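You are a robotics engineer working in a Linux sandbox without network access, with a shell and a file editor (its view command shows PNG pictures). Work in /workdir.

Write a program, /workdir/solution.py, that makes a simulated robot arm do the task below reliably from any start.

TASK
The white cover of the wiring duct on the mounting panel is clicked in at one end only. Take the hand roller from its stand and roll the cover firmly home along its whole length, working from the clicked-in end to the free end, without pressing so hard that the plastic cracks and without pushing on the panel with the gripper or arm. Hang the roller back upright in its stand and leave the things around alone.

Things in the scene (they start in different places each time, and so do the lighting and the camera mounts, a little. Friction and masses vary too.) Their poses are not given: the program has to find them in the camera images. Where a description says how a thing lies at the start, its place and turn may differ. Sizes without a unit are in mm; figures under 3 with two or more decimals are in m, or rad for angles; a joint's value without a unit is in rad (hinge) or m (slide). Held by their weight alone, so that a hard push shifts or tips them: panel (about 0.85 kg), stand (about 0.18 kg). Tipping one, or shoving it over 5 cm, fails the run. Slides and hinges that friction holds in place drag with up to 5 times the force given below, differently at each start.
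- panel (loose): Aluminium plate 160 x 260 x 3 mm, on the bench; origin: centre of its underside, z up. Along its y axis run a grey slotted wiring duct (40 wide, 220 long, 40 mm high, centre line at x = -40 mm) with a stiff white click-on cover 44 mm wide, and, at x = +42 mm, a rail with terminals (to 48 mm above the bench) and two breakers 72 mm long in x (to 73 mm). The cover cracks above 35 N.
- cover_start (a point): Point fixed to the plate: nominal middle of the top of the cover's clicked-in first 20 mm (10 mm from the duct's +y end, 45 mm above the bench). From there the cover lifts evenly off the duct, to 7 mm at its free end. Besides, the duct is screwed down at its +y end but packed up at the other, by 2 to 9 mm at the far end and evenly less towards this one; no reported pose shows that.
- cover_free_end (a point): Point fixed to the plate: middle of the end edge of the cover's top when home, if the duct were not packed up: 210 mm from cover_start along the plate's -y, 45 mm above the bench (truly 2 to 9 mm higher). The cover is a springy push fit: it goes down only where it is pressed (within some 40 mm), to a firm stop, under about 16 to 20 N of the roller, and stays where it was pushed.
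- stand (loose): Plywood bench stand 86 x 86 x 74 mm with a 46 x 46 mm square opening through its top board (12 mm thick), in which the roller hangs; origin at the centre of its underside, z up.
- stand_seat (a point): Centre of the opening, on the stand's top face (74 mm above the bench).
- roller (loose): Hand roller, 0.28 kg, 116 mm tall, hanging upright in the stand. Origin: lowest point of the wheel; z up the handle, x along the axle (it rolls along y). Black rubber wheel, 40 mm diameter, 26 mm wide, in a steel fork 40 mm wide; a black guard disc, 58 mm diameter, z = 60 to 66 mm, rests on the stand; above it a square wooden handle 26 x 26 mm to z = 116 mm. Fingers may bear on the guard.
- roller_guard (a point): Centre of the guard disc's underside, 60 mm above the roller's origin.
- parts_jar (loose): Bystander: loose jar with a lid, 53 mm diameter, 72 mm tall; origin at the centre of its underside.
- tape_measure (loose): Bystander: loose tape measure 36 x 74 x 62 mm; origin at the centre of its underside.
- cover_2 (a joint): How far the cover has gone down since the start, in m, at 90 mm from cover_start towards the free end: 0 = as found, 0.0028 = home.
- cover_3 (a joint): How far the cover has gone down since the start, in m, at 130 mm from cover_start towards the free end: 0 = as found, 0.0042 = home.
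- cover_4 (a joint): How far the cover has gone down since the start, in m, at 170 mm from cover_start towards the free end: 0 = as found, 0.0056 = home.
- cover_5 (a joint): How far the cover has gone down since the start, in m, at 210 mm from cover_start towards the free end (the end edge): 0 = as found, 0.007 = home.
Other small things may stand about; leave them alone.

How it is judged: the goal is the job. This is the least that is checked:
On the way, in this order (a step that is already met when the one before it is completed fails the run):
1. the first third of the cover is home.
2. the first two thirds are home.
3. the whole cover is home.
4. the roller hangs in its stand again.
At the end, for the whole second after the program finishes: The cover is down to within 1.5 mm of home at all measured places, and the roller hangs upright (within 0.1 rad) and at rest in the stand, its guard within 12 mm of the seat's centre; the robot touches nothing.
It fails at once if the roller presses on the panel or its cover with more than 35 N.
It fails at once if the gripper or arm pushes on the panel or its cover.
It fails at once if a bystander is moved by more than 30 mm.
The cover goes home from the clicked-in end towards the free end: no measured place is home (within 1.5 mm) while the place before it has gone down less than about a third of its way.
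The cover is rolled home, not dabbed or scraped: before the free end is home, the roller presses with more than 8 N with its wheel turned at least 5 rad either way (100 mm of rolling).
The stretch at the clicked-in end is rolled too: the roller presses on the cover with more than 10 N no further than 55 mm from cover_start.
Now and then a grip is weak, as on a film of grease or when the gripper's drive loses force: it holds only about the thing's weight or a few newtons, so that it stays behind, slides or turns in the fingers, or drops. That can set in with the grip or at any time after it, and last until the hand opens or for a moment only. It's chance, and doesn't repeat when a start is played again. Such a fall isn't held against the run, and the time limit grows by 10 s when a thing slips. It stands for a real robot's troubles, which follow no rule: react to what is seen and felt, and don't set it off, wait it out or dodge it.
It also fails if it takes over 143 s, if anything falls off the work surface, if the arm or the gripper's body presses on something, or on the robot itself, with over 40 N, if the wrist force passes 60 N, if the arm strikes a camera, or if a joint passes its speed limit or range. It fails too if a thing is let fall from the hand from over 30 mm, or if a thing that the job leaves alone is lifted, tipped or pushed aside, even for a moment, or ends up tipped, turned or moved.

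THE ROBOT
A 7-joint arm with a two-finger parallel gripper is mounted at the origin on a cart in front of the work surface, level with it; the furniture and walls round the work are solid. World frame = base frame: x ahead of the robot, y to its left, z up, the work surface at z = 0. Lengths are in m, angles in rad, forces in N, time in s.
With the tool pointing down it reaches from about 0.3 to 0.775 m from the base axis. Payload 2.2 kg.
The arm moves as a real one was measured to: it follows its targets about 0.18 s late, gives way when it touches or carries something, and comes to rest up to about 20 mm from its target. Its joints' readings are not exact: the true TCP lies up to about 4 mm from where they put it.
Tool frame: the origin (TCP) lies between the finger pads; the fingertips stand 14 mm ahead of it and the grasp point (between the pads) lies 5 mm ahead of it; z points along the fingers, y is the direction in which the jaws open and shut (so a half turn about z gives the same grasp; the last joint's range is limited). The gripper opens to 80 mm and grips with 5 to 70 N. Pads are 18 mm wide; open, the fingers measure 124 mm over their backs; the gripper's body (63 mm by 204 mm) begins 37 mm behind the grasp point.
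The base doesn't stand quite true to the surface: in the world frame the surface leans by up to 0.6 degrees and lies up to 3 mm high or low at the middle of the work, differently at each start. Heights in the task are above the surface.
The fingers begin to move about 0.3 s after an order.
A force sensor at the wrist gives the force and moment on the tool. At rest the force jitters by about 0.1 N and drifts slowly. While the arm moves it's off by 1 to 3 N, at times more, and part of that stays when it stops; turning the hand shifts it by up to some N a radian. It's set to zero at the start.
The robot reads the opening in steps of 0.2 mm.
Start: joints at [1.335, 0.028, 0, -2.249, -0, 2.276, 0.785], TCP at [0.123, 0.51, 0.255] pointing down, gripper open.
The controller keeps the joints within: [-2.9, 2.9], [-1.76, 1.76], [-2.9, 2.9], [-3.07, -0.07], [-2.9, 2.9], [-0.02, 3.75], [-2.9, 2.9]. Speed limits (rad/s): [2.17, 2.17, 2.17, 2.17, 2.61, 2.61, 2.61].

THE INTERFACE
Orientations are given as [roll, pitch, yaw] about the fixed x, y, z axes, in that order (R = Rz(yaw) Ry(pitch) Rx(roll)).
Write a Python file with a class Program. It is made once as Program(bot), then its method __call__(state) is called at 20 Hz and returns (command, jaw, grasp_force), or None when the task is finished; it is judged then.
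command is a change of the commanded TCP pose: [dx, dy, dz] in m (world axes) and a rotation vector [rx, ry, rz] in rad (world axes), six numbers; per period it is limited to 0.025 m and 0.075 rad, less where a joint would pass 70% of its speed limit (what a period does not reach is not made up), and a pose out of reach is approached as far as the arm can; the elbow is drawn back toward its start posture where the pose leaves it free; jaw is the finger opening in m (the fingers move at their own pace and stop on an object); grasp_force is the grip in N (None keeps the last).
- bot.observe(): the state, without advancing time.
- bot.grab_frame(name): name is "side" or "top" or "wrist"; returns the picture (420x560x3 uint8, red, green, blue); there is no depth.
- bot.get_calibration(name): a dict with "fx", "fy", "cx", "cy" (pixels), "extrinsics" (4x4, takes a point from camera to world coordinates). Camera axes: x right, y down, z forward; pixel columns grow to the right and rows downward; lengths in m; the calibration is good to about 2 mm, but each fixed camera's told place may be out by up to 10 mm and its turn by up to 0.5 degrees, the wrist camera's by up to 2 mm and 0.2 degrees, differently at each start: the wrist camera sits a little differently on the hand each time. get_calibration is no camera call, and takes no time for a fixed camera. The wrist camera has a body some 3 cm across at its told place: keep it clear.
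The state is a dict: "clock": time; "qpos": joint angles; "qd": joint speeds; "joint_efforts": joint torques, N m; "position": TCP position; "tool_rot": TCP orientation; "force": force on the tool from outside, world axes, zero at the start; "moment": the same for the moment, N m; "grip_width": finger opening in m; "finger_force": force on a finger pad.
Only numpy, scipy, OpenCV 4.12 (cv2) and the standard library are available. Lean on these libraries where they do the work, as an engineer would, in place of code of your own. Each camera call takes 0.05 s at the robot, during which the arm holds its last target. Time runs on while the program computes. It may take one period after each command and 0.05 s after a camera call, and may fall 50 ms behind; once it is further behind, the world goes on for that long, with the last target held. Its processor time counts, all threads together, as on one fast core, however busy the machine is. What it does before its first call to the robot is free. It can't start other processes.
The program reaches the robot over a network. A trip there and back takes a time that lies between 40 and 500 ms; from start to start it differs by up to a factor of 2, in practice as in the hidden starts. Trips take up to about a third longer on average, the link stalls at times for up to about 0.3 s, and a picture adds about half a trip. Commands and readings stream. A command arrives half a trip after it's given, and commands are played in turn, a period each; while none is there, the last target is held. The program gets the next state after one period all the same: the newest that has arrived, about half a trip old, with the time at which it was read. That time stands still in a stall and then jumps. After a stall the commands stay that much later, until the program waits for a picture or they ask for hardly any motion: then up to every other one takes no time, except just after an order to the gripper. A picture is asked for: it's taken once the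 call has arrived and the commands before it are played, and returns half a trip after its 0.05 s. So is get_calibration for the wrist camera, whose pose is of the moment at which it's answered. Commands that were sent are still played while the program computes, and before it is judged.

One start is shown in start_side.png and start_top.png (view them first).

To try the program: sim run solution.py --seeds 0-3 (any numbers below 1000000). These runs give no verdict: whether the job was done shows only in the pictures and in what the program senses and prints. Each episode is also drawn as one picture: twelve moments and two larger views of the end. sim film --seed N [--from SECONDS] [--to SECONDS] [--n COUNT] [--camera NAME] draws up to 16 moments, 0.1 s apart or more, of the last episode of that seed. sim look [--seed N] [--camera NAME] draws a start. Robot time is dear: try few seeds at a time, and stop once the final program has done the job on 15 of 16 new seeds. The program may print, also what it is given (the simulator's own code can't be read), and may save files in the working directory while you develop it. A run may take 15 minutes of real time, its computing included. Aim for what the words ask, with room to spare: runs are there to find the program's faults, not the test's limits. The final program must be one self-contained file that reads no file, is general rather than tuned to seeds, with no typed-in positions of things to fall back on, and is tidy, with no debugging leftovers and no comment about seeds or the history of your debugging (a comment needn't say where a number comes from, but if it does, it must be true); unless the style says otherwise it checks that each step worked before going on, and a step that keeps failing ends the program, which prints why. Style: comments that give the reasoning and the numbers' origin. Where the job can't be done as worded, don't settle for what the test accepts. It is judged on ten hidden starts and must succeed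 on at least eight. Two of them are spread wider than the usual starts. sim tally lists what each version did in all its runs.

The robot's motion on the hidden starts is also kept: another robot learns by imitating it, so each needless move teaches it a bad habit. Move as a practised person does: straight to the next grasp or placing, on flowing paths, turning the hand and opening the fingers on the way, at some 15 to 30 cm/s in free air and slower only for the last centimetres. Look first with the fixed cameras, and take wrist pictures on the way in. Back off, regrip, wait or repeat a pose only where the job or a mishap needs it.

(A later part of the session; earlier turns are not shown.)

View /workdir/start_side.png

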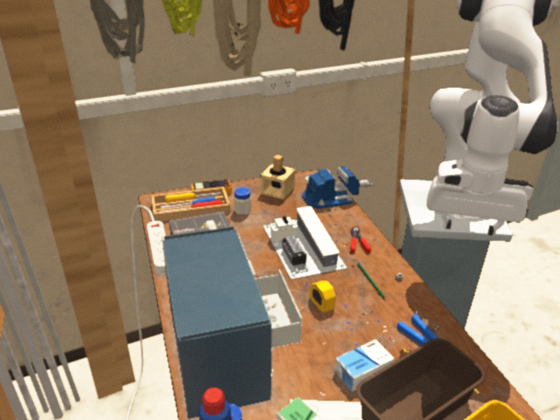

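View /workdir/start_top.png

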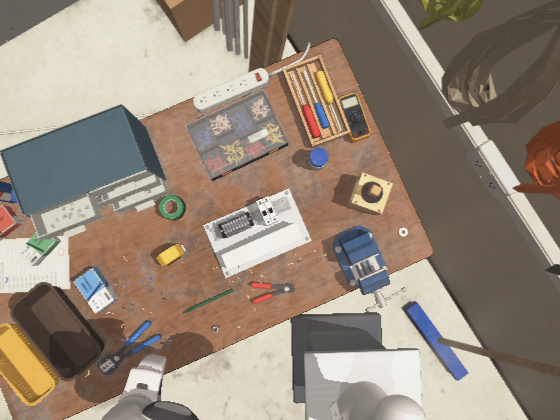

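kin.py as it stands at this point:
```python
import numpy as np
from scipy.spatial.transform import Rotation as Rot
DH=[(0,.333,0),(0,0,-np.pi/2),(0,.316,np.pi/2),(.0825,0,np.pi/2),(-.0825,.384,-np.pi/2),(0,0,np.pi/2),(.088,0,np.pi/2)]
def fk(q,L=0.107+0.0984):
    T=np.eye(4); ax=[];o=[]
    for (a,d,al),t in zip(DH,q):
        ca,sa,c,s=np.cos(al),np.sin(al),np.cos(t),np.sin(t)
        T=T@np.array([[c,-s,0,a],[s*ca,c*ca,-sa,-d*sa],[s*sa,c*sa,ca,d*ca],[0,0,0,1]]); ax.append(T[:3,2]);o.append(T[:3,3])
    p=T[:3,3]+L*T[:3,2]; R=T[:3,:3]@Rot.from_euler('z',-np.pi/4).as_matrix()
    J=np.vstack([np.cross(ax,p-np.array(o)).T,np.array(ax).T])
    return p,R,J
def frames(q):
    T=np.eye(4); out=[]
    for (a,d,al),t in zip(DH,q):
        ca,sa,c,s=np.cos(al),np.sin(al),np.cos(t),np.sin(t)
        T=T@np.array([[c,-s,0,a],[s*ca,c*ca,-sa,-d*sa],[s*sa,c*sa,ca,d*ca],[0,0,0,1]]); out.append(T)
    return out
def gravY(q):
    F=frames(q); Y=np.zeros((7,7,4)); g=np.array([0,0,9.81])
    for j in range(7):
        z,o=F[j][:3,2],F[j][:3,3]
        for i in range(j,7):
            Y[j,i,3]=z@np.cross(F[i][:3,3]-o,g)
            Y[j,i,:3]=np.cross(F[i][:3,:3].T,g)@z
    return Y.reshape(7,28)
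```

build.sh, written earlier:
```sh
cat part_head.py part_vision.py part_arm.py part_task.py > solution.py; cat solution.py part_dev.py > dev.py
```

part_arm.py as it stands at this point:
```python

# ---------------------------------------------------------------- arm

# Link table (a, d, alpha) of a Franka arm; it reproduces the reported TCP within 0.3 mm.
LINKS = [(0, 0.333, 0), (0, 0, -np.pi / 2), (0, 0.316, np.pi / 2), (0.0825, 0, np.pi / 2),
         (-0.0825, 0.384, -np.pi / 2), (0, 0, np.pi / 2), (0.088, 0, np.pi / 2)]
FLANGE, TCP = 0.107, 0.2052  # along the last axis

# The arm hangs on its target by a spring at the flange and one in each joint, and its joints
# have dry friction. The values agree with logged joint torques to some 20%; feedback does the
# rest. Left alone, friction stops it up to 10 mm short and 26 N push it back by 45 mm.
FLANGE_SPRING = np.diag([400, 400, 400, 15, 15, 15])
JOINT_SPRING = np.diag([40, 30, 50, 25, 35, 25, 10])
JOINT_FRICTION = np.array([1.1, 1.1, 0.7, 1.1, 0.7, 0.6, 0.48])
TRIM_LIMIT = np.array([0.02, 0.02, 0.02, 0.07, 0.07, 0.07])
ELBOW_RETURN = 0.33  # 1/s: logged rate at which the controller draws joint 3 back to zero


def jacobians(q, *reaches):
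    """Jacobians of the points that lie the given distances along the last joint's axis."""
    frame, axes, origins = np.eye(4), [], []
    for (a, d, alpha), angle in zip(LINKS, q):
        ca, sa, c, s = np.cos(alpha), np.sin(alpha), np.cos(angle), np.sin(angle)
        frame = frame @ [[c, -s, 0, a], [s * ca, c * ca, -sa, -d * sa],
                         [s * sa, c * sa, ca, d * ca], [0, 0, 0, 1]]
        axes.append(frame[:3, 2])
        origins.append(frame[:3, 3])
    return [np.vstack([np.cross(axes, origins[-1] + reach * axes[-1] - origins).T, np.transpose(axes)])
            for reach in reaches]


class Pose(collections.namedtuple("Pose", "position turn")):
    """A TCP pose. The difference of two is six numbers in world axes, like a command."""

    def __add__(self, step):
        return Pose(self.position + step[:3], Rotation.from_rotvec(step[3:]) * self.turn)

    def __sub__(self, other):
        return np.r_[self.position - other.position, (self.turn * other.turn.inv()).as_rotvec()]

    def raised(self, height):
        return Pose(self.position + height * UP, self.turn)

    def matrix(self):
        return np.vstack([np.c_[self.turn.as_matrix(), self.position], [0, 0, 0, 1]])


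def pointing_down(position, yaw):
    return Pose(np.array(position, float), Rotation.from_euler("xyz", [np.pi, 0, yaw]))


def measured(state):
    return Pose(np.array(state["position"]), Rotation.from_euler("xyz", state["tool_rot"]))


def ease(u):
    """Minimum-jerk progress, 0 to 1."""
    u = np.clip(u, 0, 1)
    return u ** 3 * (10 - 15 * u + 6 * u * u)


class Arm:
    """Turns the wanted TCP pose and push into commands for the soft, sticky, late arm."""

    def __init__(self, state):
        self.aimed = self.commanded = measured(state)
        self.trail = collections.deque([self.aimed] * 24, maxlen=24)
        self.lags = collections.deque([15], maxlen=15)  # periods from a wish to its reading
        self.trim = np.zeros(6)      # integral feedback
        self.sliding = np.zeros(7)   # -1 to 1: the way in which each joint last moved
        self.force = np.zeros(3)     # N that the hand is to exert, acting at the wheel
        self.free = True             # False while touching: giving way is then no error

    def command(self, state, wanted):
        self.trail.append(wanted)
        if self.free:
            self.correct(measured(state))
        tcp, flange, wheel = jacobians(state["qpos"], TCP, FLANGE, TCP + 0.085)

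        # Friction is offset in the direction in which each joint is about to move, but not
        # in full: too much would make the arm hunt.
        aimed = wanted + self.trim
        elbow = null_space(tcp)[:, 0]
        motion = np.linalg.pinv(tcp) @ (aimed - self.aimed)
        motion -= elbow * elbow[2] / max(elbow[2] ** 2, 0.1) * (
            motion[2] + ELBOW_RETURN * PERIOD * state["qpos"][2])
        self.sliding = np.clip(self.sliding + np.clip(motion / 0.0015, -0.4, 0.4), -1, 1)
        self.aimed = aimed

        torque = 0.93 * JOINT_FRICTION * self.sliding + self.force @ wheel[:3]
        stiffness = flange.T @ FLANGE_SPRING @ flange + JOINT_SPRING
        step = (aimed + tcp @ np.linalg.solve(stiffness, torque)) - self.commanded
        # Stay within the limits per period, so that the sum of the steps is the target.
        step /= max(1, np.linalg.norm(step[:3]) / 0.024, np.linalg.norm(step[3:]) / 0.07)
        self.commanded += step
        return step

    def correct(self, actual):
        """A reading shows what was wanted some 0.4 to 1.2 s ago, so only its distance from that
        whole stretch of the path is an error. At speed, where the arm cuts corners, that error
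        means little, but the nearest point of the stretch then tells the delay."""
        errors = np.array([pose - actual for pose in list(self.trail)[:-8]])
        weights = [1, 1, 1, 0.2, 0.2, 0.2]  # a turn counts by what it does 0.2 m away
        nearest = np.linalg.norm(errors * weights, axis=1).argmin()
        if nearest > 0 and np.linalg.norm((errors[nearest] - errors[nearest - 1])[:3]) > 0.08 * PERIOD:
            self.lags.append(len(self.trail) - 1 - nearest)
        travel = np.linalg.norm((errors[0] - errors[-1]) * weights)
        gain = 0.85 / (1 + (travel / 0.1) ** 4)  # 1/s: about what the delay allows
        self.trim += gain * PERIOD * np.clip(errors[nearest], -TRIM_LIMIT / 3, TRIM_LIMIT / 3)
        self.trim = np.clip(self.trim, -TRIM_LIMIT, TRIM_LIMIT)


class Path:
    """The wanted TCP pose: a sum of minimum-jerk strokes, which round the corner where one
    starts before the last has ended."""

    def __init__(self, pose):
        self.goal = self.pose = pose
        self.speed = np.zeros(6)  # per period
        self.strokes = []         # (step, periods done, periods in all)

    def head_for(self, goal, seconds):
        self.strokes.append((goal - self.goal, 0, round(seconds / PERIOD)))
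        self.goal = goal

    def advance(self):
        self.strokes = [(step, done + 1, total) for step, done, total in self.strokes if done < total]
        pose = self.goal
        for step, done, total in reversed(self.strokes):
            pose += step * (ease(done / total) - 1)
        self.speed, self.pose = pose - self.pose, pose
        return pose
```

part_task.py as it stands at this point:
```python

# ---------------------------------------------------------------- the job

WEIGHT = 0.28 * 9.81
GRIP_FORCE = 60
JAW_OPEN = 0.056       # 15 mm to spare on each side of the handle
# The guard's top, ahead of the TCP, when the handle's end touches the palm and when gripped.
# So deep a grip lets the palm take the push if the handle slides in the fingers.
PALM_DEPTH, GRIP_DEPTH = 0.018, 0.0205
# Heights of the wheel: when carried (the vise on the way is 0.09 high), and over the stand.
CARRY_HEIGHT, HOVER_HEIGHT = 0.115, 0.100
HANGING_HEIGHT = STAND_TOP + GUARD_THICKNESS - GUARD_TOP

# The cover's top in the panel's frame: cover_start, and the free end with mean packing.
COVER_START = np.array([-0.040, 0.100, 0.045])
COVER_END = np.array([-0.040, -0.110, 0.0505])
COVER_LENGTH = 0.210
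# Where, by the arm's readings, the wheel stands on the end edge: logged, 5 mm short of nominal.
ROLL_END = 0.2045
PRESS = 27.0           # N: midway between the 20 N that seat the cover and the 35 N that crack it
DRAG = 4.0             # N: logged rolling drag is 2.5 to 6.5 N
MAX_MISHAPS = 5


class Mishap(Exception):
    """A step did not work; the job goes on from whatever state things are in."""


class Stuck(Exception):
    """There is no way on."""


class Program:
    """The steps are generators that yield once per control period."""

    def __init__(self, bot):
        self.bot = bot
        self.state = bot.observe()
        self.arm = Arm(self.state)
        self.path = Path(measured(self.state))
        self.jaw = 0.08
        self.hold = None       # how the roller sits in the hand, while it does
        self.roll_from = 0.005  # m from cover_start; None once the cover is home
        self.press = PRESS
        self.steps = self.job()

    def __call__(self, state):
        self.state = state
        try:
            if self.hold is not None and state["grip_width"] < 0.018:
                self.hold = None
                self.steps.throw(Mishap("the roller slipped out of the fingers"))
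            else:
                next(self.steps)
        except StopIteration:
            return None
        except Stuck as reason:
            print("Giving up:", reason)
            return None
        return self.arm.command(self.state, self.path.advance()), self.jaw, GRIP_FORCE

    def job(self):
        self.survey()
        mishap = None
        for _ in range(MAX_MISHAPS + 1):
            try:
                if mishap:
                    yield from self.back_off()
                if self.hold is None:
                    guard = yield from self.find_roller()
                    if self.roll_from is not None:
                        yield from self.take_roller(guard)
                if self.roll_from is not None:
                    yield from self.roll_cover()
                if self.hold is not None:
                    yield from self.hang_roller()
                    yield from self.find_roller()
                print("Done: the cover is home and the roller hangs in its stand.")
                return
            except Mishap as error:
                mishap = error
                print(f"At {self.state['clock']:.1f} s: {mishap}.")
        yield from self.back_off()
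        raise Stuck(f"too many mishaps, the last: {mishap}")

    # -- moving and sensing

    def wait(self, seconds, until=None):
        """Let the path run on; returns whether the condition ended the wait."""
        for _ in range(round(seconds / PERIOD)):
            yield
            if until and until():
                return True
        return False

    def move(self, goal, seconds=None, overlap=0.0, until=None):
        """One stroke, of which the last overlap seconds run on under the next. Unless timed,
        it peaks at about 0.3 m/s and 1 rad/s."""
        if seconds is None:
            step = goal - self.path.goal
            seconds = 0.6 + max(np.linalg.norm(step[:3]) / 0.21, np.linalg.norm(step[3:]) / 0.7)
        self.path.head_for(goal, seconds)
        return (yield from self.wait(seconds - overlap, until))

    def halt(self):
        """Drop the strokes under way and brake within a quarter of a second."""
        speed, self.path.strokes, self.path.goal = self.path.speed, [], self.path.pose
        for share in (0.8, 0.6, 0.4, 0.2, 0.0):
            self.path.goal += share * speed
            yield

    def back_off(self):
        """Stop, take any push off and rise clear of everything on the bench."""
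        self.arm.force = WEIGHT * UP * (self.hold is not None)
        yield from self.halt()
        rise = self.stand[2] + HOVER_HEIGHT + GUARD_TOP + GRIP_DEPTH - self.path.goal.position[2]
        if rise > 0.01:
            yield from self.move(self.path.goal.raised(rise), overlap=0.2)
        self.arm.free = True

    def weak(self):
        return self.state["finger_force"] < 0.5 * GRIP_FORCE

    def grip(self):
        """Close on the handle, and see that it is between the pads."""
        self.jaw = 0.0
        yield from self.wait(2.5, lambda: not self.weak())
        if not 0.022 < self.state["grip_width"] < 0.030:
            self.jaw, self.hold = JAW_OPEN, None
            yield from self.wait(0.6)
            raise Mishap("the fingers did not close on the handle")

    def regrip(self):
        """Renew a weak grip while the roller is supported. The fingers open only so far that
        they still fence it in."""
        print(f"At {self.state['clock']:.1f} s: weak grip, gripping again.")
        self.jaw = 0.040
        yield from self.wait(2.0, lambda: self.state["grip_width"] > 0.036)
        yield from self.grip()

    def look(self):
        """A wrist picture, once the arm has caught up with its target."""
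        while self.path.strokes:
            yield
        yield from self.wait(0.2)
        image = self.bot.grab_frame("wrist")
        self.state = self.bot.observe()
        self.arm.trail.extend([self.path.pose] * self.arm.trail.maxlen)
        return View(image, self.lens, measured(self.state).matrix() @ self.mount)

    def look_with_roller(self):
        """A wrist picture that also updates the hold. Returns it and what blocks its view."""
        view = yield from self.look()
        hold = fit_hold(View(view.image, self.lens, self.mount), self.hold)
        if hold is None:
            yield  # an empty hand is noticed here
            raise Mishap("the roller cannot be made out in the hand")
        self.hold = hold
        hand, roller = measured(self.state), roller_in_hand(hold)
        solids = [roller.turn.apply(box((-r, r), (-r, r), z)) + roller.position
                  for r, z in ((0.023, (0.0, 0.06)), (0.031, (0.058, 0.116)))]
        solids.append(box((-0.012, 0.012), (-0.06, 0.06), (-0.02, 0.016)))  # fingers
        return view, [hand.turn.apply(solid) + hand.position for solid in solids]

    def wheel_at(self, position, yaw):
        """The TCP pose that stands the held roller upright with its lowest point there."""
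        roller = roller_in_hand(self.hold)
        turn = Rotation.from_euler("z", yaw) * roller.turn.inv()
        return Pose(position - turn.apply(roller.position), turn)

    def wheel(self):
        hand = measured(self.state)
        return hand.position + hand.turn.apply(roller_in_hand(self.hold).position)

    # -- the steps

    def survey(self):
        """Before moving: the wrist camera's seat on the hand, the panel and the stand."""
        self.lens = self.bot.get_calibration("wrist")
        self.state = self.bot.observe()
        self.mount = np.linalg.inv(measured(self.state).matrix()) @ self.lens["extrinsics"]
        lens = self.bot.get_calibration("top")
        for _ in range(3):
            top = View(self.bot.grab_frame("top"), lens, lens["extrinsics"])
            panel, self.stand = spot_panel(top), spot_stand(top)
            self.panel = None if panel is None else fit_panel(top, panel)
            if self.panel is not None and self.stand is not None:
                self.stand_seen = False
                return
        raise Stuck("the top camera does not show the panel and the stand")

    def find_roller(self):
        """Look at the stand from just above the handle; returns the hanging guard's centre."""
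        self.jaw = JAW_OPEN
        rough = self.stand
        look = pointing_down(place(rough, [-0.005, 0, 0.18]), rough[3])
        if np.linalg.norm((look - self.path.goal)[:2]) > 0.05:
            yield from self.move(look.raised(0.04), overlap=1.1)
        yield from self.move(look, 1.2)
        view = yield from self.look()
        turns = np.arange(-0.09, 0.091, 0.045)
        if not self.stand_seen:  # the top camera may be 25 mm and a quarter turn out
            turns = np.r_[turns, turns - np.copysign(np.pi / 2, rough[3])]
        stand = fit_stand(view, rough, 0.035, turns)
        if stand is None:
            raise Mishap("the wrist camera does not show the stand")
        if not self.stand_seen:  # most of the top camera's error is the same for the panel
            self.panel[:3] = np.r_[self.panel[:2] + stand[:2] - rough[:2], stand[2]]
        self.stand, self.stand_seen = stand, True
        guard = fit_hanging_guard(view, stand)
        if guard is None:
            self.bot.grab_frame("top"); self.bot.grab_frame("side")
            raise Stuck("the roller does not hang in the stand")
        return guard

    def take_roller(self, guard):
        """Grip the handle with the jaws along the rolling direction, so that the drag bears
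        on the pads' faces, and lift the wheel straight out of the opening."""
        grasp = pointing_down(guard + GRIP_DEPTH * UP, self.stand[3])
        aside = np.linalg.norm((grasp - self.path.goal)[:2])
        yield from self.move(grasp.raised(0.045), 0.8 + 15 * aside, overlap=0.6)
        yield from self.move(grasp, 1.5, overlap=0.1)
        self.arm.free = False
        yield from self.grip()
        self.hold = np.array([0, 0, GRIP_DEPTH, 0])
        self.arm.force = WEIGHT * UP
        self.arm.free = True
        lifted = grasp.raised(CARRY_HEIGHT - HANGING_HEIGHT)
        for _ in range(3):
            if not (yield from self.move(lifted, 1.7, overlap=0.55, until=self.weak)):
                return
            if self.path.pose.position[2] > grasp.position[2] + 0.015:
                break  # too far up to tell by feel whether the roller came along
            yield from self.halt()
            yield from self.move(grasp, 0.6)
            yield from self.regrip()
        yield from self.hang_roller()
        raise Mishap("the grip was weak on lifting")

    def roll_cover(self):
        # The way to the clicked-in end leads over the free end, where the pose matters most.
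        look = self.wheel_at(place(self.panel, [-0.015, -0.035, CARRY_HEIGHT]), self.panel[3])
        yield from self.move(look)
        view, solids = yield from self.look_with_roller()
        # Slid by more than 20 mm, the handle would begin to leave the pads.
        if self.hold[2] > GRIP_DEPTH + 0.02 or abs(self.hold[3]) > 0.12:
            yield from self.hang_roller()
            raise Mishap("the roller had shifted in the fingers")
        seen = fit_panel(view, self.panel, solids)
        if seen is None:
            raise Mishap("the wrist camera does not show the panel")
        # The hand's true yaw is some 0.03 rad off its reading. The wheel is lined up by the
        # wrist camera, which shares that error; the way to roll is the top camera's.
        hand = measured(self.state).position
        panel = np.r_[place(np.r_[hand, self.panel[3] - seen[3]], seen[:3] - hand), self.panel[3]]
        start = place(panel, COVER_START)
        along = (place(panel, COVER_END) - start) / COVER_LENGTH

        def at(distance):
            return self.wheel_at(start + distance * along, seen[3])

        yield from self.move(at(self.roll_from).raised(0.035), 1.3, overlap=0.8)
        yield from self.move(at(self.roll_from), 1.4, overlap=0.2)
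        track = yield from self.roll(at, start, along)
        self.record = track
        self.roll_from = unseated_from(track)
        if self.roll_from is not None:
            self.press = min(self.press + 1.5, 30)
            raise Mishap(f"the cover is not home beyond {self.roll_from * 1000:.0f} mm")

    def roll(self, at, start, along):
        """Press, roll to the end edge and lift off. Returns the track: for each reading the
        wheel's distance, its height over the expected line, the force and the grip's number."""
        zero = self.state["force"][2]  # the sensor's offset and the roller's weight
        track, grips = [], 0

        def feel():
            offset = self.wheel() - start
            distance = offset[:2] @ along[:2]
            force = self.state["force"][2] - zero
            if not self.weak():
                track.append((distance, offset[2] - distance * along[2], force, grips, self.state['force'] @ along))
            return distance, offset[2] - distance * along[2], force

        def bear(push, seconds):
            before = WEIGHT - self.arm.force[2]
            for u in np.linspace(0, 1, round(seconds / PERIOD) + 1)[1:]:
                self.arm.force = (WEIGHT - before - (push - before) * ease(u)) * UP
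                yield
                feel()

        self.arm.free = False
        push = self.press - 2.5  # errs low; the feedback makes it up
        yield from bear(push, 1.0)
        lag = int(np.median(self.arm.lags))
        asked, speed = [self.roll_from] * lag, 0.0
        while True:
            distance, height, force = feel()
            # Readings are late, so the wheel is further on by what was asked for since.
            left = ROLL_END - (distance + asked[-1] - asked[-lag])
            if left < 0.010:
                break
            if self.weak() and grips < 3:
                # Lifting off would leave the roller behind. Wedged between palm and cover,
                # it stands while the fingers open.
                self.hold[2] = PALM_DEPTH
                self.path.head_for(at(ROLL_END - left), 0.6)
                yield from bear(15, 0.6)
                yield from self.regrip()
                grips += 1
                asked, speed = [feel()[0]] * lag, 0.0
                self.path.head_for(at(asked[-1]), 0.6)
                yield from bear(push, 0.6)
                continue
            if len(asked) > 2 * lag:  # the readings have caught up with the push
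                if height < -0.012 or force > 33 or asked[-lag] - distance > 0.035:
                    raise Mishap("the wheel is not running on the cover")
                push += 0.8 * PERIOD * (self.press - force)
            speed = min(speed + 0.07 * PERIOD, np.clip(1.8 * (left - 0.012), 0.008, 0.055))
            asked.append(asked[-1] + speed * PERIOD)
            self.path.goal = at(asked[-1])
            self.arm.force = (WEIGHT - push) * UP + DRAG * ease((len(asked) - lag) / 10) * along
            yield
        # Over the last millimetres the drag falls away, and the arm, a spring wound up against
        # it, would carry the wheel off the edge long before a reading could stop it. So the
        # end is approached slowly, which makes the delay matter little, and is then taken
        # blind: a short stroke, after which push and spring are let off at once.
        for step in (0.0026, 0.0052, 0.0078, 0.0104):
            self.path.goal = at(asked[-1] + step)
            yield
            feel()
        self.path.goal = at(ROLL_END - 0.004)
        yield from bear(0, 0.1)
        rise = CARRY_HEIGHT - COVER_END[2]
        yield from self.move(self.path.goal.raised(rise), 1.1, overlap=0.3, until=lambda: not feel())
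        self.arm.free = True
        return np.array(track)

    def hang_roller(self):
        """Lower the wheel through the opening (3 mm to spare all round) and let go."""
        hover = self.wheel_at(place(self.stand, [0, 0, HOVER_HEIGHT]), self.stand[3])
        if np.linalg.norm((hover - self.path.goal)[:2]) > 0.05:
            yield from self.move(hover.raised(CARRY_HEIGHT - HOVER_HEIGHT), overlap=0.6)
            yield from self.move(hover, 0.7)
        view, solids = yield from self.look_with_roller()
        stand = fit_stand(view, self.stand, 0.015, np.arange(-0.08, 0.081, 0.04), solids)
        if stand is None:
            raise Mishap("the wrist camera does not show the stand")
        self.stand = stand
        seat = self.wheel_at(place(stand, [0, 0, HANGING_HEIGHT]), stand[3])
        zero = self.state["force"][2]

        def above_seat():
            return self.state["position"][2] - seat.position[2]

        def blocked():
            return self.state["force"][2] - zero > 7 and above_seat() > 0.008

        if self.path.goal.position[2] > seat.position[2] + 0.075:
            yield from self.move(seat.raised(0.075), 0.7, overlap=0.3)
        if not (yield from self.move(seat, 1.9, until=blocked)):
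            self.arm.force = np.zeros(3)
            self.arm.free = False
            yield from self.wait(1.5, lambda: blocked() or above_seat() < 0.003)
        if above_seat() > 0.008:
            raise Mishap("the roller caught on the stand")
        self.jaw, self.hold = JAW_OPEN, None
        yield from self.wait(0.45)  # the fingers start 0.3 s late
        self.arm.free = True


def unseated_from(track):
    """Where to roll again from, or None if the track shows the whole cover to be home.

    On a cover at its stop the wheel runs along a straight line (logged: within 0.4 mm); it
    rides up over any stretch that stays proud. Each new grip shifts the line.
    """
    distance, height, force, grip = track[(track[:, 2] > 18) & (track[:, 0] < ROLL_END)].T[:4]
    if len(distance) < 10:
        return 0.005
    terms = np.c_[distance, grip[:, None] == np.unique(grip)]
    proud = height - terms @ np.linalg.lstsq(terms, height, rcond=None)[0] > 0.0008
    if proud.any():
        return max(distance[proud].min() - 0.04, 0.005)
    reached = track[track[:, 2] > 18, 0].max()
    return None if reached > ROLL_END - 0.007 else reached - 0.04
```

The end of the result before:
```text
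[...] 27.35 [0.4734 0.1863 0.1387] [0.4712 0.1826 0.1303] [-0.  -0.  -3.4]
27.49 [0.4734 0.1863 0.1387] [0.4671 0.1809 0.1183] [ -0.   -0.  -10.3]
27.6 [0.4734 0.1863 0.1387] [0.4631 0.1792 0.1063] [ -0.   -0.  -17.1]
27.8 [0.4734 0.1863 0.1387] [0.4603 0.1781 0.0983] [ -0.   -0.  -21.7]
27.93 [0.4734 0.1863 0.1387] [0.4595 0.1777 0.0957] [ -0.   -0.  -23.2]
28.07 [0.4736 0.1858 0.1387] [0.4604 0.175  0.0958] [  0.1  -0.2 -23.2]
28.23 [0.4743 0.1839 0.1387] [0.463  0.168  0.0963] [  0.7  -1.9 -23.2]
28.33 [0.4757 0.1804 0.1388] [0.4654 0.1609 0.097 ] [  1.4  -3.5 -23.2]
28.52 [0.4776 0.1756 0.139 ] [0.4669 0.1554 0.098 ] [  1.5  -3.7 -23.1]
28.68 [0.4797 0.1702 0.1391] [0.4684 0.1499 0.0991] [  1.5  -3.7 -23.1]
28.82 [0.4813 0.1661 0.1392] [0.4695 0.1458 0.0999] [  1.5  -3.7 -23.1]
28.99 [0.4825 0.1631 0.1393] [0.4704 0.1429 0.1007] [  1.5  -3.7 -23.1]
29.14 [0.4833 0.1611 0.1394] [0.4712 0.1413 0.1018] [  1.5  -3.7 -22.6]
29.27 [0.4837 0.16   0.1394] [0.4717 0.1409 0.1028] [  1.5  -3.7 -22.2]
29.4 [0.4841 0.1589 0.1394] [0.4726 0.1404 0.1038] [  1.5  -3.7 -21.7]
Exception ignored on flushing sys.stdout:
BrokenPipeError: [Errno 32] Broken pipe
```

```bash
cd /workdir; cat > fit3.py <<'E'
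import pickle,glob,numpy as np
from kin import *
from scipy.optimize import least_squares
np.set_printoptions(precision=3,suppress=True,linewidth=220)
A=[];b=[];S=[];meta=[]
for fi,f in enumerate(sorted(glob.glob('data/r_*'))+['data/slip_b.pkl']):
    L=pickle.load(open(f,'rb'))['log']
    if 'held' not in L[0]: continue
    t=np.array([l['clock'] for l in L]); qd=np.array([l['qd'] for l in L]); q=np.array([l['qpos'] for l in L]); C=np.array([l['cmd'] for l in L]); F=np.array([l['force'] for l in L]); M=np.array([l['moment'] for l in L])
    z=0
    for i in range(30,len(L)-3):
        l=L[i]
        if l['push'][2]>-1 : z=i
        if t[i+2]-t[i-2]<.1 or t[i+2]-t[i-2]>.3: continue
        v=(q[i+2]-q[i-2])/(t[i+2]-t[i-2]); acc=np.abs(qd[i+2]-qd[i-2]).max()
        press=L[i-14]['push'][2]<-15 and l['push'][2]<-15
        if press or (l['push'][2]>-1 and L[i-25]['push'][2]>-1):
            Y=gravY(q[i]); p,R,J=fk(q[i],.107+.0984+.085)
            Fe=(F[i]-F[z] if press else 0*F[i])+np.array([0,0,-2.75])*l['held']*(L[i-25]['held'])
            if not press and l['held']!=L[i-25]['held']: continue
            te=J[:3].T@Fe
            if acc<.06:
              for j in range(7):
                if .012<abs(v[j])<.25:
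                    r=np.zeros(21); r[j+7*press]=np.sign(v[j]); r[14+j]=v[j]; A.append(np.r_[Y[j],r]); b.append(l['joint_efforts'][j]+te[j])
            if np.abs(v).max()<.03 and np.ptp(C[i-17:i-9],axis=0).max()<.0025: S.append((q[i],C[i-13]-l['position'],l['joint_efforts'],Y,press,C[0]))
A=np.array(A);b=np.array(b); x=np.linalg.solve(A.T@A+1e-3*np.eye(49),A.T@b); print(len(b),'free',x[28:35],'press',x[35:42],'visc',x[42:],np.std(A@x-b))
S=[s for i,s in enumerate(S) if s[4] or i%3==0]; print(len(S),sum(s[4] for s in S))
Js=np.array([fk(s[0])[2] for s in S]); Jf=np.array([fk(s[0],.107)[2] for s in S]); tau=np.array([s[2]-s[3]@x[:28] for s in S]); E=np.array([s[1] for s in S]); pr=np.array([s[4] for s in S])
def res(p):
    Jp=Jf+(Js-Jf)*p[3]/.0984
    K=Jp.transpose(0,2,1)@np.diag([p[0]]*3+[p[1]]*3)@Jp+p[2]*np.diag([40,30,50,25,35,25,10])
    return ((Js@np.linalg.solve(K,tau[...,None]))[:,:3,0]-E+p[4:7]).ravel()*1e3
p0=np.r_[400,15,1,0,0,0,0]
for free in ([4,5,6],[0,2,4,5,6],[0,1,2,3,4,5,6]):
    def g(v): p=p0.copy(); p[free]=v; return res(p)
    o=least_squares(g,p0[free],x_scale=np.r_[400,15,1,.1,.01,.01,.01][free],loss='soft_l1'); r=o.fun.reshape(-1,3); print(o.x,r[pr].mean(0),r[pr].std(0),r[~pr].mean(0),r[~pr].std(0))
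E
python3 fit3.py
```

```text
4164 free [1.285 1.296 0.71  1.138 0.873 0.608 0.516] press [1.31  0.852 0.781 1.273 0.824 0.493 0.444] visc [ 0.864  0.504  2.132 -0.548 -0.337 -0.36  -0.172] 0.31722001744196626
40 23
[0. 0. 0.] [ 0.415  0.069 -4.845] [0.154 0.359 0.704] [-0.106 -0.198 -3.045] [0.721 0.608 0.518]
[400.   1.   0.   0.   0.] [ 0.415  0.069 -4.845] [0.154 0.359 0.704] [-0.106 -0.198 -3.045] [0.721 0.608 0.518]
[400.  15.   1.   0.   0.   0.   0.] [ 0.415  0.069 -4.845] [0.154 0.359 0.704] [-0.106 -0.198 -3.045] [0.721 0.608 0.518]
```

```bash
cd /workdir; sed -i 's/p0=np.r_\[400,15/p0=np.r_[400.,15/' fit3.py; cat >> fit3.py <<'E'
L=pickle.load(open('data/r_83014201.pkl','rb'))['log']
f0=[l for l in L if l['clock']>26][0]
for i,l in enumerate(L):
    if 28.3<l['clock']<30.1 and i%2==0:
        p,R,J=fk(l['qpos'],.107+.0984+.085); F=l['force']-f0['force']+[0,0,-2.75]
        tau=l['joint_efforts']-gravY(l['qpos'])@x[:28]
        print(round(l['clock'],2),'qd',(l['qd']*100).round(0),'tau',tau.round(1),'fric',(tau+J[:3].T@F).round(1),F.round(1),((L[i-14]['cmd']-l['position'])*1e3).round(0))
E
python3 fit3.py
```

```text
4164 free [1.285 1.296 0.71  1.138 0.873 0.608 0.516] press [1.31  0.852 0.781 1.273 0.824 0.493 0.444] visc [ 0.864  0.504  2.132 -0.548 -0.337 -0.36  -0.172] 0.31722001744196626
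40 23
[-0.     0.     0.004] [ 0.204  0.121 -0.785] [0.154 0.359 0.704] [-0.318 -0.146  1.014] [0.721 0.608 0.518]
[400.928   1.154  -0.     -0.      0.003] [-0.007  0.229 -0.248] [0.23  0.326 0.774] [ 0.01  -0.333  0.251] [0.661 0.619 0.57 ]
[387.726  24.501   1.208  -0.029   0.      0.      0.004] [ 0.055  0.036 -0.116] [0.258 0.337 0.664] [-0.055 -0.021  0.194] [0.606 0.62  0.736]
28.38 qd [ 0.  0. -0. -0.  0.  0. -0.] tau [-0.3 11.6 -0.  -7.8 -0.8 -1.  -0.1] fric [ 0.2  1.8  0.5 -1.3 -0.7  0.4 -0.1] [-1.7  0.4 20.1] [-11.  -6. -40.]
28.52 qd [ 0.  0.  0.  0. -0. -0.  0.] tau [-0.4 13.5 -0.1 -9.1 -0.8 -1.3 -0.1] fric [ 0.2  1.8  0.5 -1.3 -0.7  0.4 -0.1] [-1.9  0.5 24. ] [-12.  -7. -44.]
28.63 qd [-0.  0.  0.  0. -0.  0.  0.] tau [-0.4 14.  -0.1 -9.4 -0.8 -1.3 -0.1] fric [ 0.2  1.8  0.5 -1.3 -0.7  0.4 -0.1] [-1.9  0.4 25. ] [-12.  -7. -45.]
28.73 qd [ 0. -0.  0. -0. -0. -0. -0.] tau [-1.  14.1 -0.5 -9.4 -0.8 -1.4 -0.3] fric [-0.4  1.9  0.1 -1.4 -0.7  0.3 -0.3] [-2.   0.4 25. ] [-12.  -8. -45.]
28.82 qd [ 0.  0.  0.  0. -0. -0. -0.] tau [-2.  14.  -1.4 -9.4 -0.7 -1.4 -0.4] fric [-1.4  1.8 -0.7 -1.3 -0.6  0.4 -0.4] [-2.   0.5 25. ] [-10. -12. -45.]
28.94 qd [-1.  0. -0.  0.  0.  0.  0.] tau [-3.2 13.9 -2.7 -9.3 -0.8 -1.4 -0.5] fric [-1.5  1.5 -0.9 -1.3 -0.6  0.2 -0.5] [-3.4  2.3 25.7] [ -9. -16. -44.]
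29.04 qd [-3. -0. -1.  0.  0.  0. -4.] tau [-3.7 13.7 -3.3 -9.3 -0.9 -1.4 -0.5] fric [-1.6  0.  -0.9 -0.7 -0.6  0.2 -0.5] [-4.6  2.8 28.9] [ -8. -20. -44.]
29.14 qd [-5. -0. -3. -0. -0. -0. -7.] tau [-3.6 13.7 -3.  -9.3 -0.9 -1.5 -0.5] fric [-2.1 -0.2 -1.4 -0.5 -0.7  0.1 -0.5] [-3.9  1.6 29.1] [ -7. -21. -43.]
29.23 qd [ -8.  -0.  -4.  -0.   0.   0. -12.] tau [-2.5 13.5 -1.9 -9.2 -1.  -1.6 -0.5] fric [-1.3 -0.4 -0.7 -0.6 -0.8 -0.1 -0.5] [-4.2  1.  29.4] [ -8. -20. -43.]
29.32 qd [ -7.  -0.  -2.   0.   0.  -0. -10.] tau [-2.3 13.5 -1.9 -9.3 -0.9 -1.7 -0.4] fric [-0.6 -0.3 -0.1 -0.8 -0.7 -0.3 -0.4] [-4.9  1.7 29.5] [ -9. -19. -42.]
29.4 qd [-6. -0. -2. -0. -0.  0. -7.] tau [-2.4 13.4 -2.  -9.2 -0.9 -1.8 -0.4] fric [-1.  -0.4 -0.5 -1.  -0.7 -0.5 -0.4] [-5.2  1.2 29.6] [ -9. -19. -42.]
29.5 qd [-4. -0. -1. -0.  0. -0. -6.] tau [-2.6 13.3 -2.  -9.2 -0.9 -1.8 -0.4] fric [-1.3 -0.6 -0.7 -0.9 -0.7 -0.5 -0.4] [-5.2  0.8 30. ] [-10. -19. -41.]
29.64 qd [-3. -0. -1.  0.  0. -0. -5.] tau [-2.6 13.2 -2.  -9.2 -0.9 -1.9 -0.4] fric [-1.3 -0.4 -0.7 -1.  -0.7 -0.6 -0.4] [-4.9  1.  29.1] [-11. -17. -41.]
29.7 qd [-3. -0. -1. -0.  0. -0. -4.] tau [-2.5 13.1 -2.  -9.1 -0.9 -1.9 -0.4] fric [-1.4 -0.4 -0.8 -1.2 -0.7 -0.7 -0.4] [-5.2  0.5 29.2] [-10. -17. -40.]
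29.82 qd [-2. -0. -0. -0. -0. -0. -3.] tau [-2.4 12.8 -1.9 -8.9 -0.9 -1.9 -0.4] fric [-1.4 -0.5 -0.8 -1.1 -0.7 -0.7 -0.4] [-5.1  0.5 28.8] [-11. -16. -40.]
29.94 qd [-2. -0. -0.  0.  0. -0. -2.] tau [-2.3 12.6 -1.7 -8.7 -0.8 -1.9 -0.4] fric [-1.1 -0.5 -0.5 -1.  -0.6 -0.7 -0.4] [-5.2  0.8 28.5] [-11. -15. -39.]
30.01 qd [-1. -0. -0. -0. -0. -0. -2.] tau [-2.3 12.5 -1.7 -8.6 -0.8 -1.9 -0.4] fric [-1.2 -0.7 -0.5 -0.8 -0.6 -0.7 -0.4] [-4.8  0.8 28.3] [-10. -15. -39.]
```

```bash
cd /workdir; python3 - <<'E'
s=open('part_arm.py').read()
s=s.replace("JOINT_SPRING = np.diag([40, 30, 50, 25, 35, 25, 10])","JOINT_SPRING = 1.15 * np.diag([40, 30, 50, 25, 35, 25, 10])")
s=s.replace("[1.1, 1.1, 0.7, 1.1, 0.7, 0.6, 0.48]","[1.25, 1.15, 0.72, 1.15, 0.82, 0.58, 0.49]")
s=s.replace("""        self.sliding = np.clip(self.sliding + np.clip(motion / 0.0015, -0.4, 0.4), -1, 1)
""","""        change = motion / 0.0015
        if not self.free:
            # Joints 2, 4 and 6 set the push. When they hardly turn, the surface decides which
            # way they slide, and a wrong guess would double the error in the force.
            share = motion[1::2] / max(np.linalg.norm(motion), 3e-4)
            change[1::2] = 0.2 * (np.clip(3 * share, -1, 1) - self.sliding[1::2])
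        self.sliding = np.clip(self.sliding + np.clip(change, -0.4, 0.4), -1, 1)
""")
open('part_arm.py','w').write(s)
s=open('part_task.py').read()
s=s.replace("PRESS = 27.0           # N: midway between","PRESS = 26.5           # N: between")
s=s.replace("            self.press = min(self.press + 1.5, 30)\n","")
s=s.replace("        self.press = PRESS\n","").replace("self.press - 2.5  # errs low; the feedback makes it up","PRESS - 1  # errs low; the feedback makes it up").replace("self.press","PRESS")
s=s.replace("height < -0.012 or force > 33 or asked","height < -0.012 or asked")
s=s.replace("push += 0.8 * PERIOD * (PRESS - force)","push = min(push + 0.8 * PERIOD * (PRESS - force), PRESS + 5)")
s=s.replace("for step in (0.0026, 0.0052, 0.0078, 0.0104):","for step in np.linspace(0, 0.013, 6)[1:]:")
open('part_task.py','w').write(s)
E
sh build.sh; cp dev.py dev2.py; cat >> dev2.py <<'E'
_un=unseated_from; _tracks=[]
def unseated_from(t):
    global PRESS,DRAG
    _tracks.append(t); pickle.dump(_tracks,open('/workdir/data/two_%d.pkl'%int(abs(_tracks[0][0,1])*1e7),'wb'))
    if len(_tracks)==1: print('verdict',_un(t)); PRESS=7; DRAG=1.5; return 0.14
    return None
E
sim run dev2.py --seeds 8-10 | grep -v drawn; cat > two.py <<'E'
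import pickle,glob,numpy as np
np.set_printoptions(precision=1,suppress=True,linewidth=220)
for f in glob.glob('data/two_*'):
    a,b=pickle.load(open(f,'rb'))[:2]
    m=a[:,2]>18; print(f,'reached %.1f max %.1f'%(a[m,0].max()*1e3,a[:,0].max()*1e3),'F',np.percentile(a[(a[:,0]>.02)&(a[:,0]<.19),2],[0,50,100]))
    k=np.polyfit(a[m,0],a[m,1],1); print(' resid %.2f'%(np.abs(a[m,1]-np.polyval(k,a[m,0])).max()*1e3))
    m=(b[:,2]>3)&(b[:,0]>.145); print(np.c_[b[m,0]*1e3,(b[m,1]-np.polyval(k,b[m,0]))*1e3,b[m,2]][::2].T)
E
python3 two.py
```

```text
seed 8: ran (40.89 s, 0.82 s of it while the program computed)
  peaks (forces smoothed over 0.04 s; joint_speed as a share of its limit): {'wrist_N': 26.76, 'joint_speed': 0.24}
  printed:
    verdict None
    At 22.7 s: the cover is not home beyond 140 mm.
    Done: the cover is home and the roller hangs in its stand.
    log 92455592 lag 15.0 weak None shares [1.0, 0.98, 0.73, 0.89, 1.0, 0.85, 1.0, 0.89, 0.95, 0.97, 0.81]
seed 9: ran (40.33 s, 1.24 s of it while the program computed)
  peaks (forces smoothed over 0.04 s; joint_speed as a share of its limit): {'wrist_N': 26.72, 'joint_speed': 0.25}
  printed:
    verdict None
    At 22.0 s: the cover is not home beyond 140 mm.
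    Done: the cover is home and the roller hangs in its stand.
    log 91409341 lag 14.0 weak None shares [1.0, 0.96, 0.6, 0.87, 1.0, 0.8, 1.0, 0.75, 0.5, 0.79, 0.74, 1.0, 1.0, 0.82]
seed 10: ran (42.88 s, 0.98 s of it while the program computed)
  peaks (forces smoothed over 0.04 s; joint_speed as a share of its limit): {'wrist_N': 25.04, 'joint_speed': 0.26}
  printed:
    verdict None
    At 24.0 s: the cover is not home beyond 140 mm.
    Done: the cover is home and the roller hangs in its stand.
    log 97987192 lag 17.0 weak None shares [1.0, 0.88, 0.78, 0.96, 1.0, 0.89, 1.0, 0.93, 0.84, 0.81, 0.72]
3 run
data/two_339986.pkl reached 202.1 max 207.9 F [ 0.3 25.9 28. ]
 resid 0.30
[[145.1 146.5 150.1 155.8 160.2 164.9 170.8 176.  178.8 183.3 185.6 187.2 187.6 188.5 189.  190.1 190.5 190.8 191.2 191.4 191.8 194.5 198.2]
 [  0.2   0.2   0.2   0.2   0.3   0.5   0.2   0.2   0.2   0.2   0.2   0.2   0.2   0.2   0.2   0.2   0.2   0.2   0.2   0.2   0.2   0.2   0.2]
 [  7.4   7.    6.5   6.5   6.4   5.2   7.1   6.4   6.    5.9   5.7   5.6   5.5   5.5   5.6   5.8   5.9   6.    6.2   6.3   6.3   6.4   6.6]]
data/two_199332.pkl reached 204.7 max 212.7 F [26.3 27.2 29.1]
 resid 0.24
[[147.3 150.4 154.4 159.6 163.9 170.6 175.2 178.8 180.7 183.1 184.3 185.3 186.  186.4 186.9 187.5 188.  188.6 189.2 189.9 190.7 191.5 192.2 193.  193.9 196.5 199.6 203.7 204.1]
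 [  0.5   0.5   0.5   0.7   0.7   0.5   0.5   0.5   0.5   0.5   0.6   0.6   0.6   0.6   0.6   0.6   0.6   0.6   0.6   0.6   0.6   0.6   0.6   0.7   0.7   0.7   0.9   0.9   0.9]
 [ 10.6  10.3  10.1  10.4   9.4  10.9  10.6   9.7   9.3   9.5   9.3   8.7   8.6   8.5   8.4   8.2   8.2   8.2   8.3   8.5   8.1   8.3   7.8   7.7   8.    7.4   7.9   4.2   3.7]]
data/two_246421.pkl reached 200.8 max 206.4 F [24.8 26.5 29.1]
 resid 0.26
[[145.9 149.6 153.3 157.6 162.6 168.2 173.6 177.5 181.  182.8 183.9 185.2 185.9 186.6 187.2 187.9 188.7 189.3 189.7 190.5 190.9 191.4 192.7 194.9 197.2 200.6]
 [  0.8   0.8   0.8   0.9   1.1   0.8   0.8   0.9   0.9   0.9   0.9   0.9   0.9   0.9   0.9   0.9   0.9   0.9   0.9   0.9   0.9   0.9   0.9   0.9   0.9   1.2]
 [  8.5   8.6   8.2   8.4   8.    8.4   7.7   7.8   7.3   7.1   7.    7.2   6.7   6.9   6.8   7.1   7.1   6.7   7.    6.9   6.5   6.7   6.8   7.1   7.6   4.6]]
```

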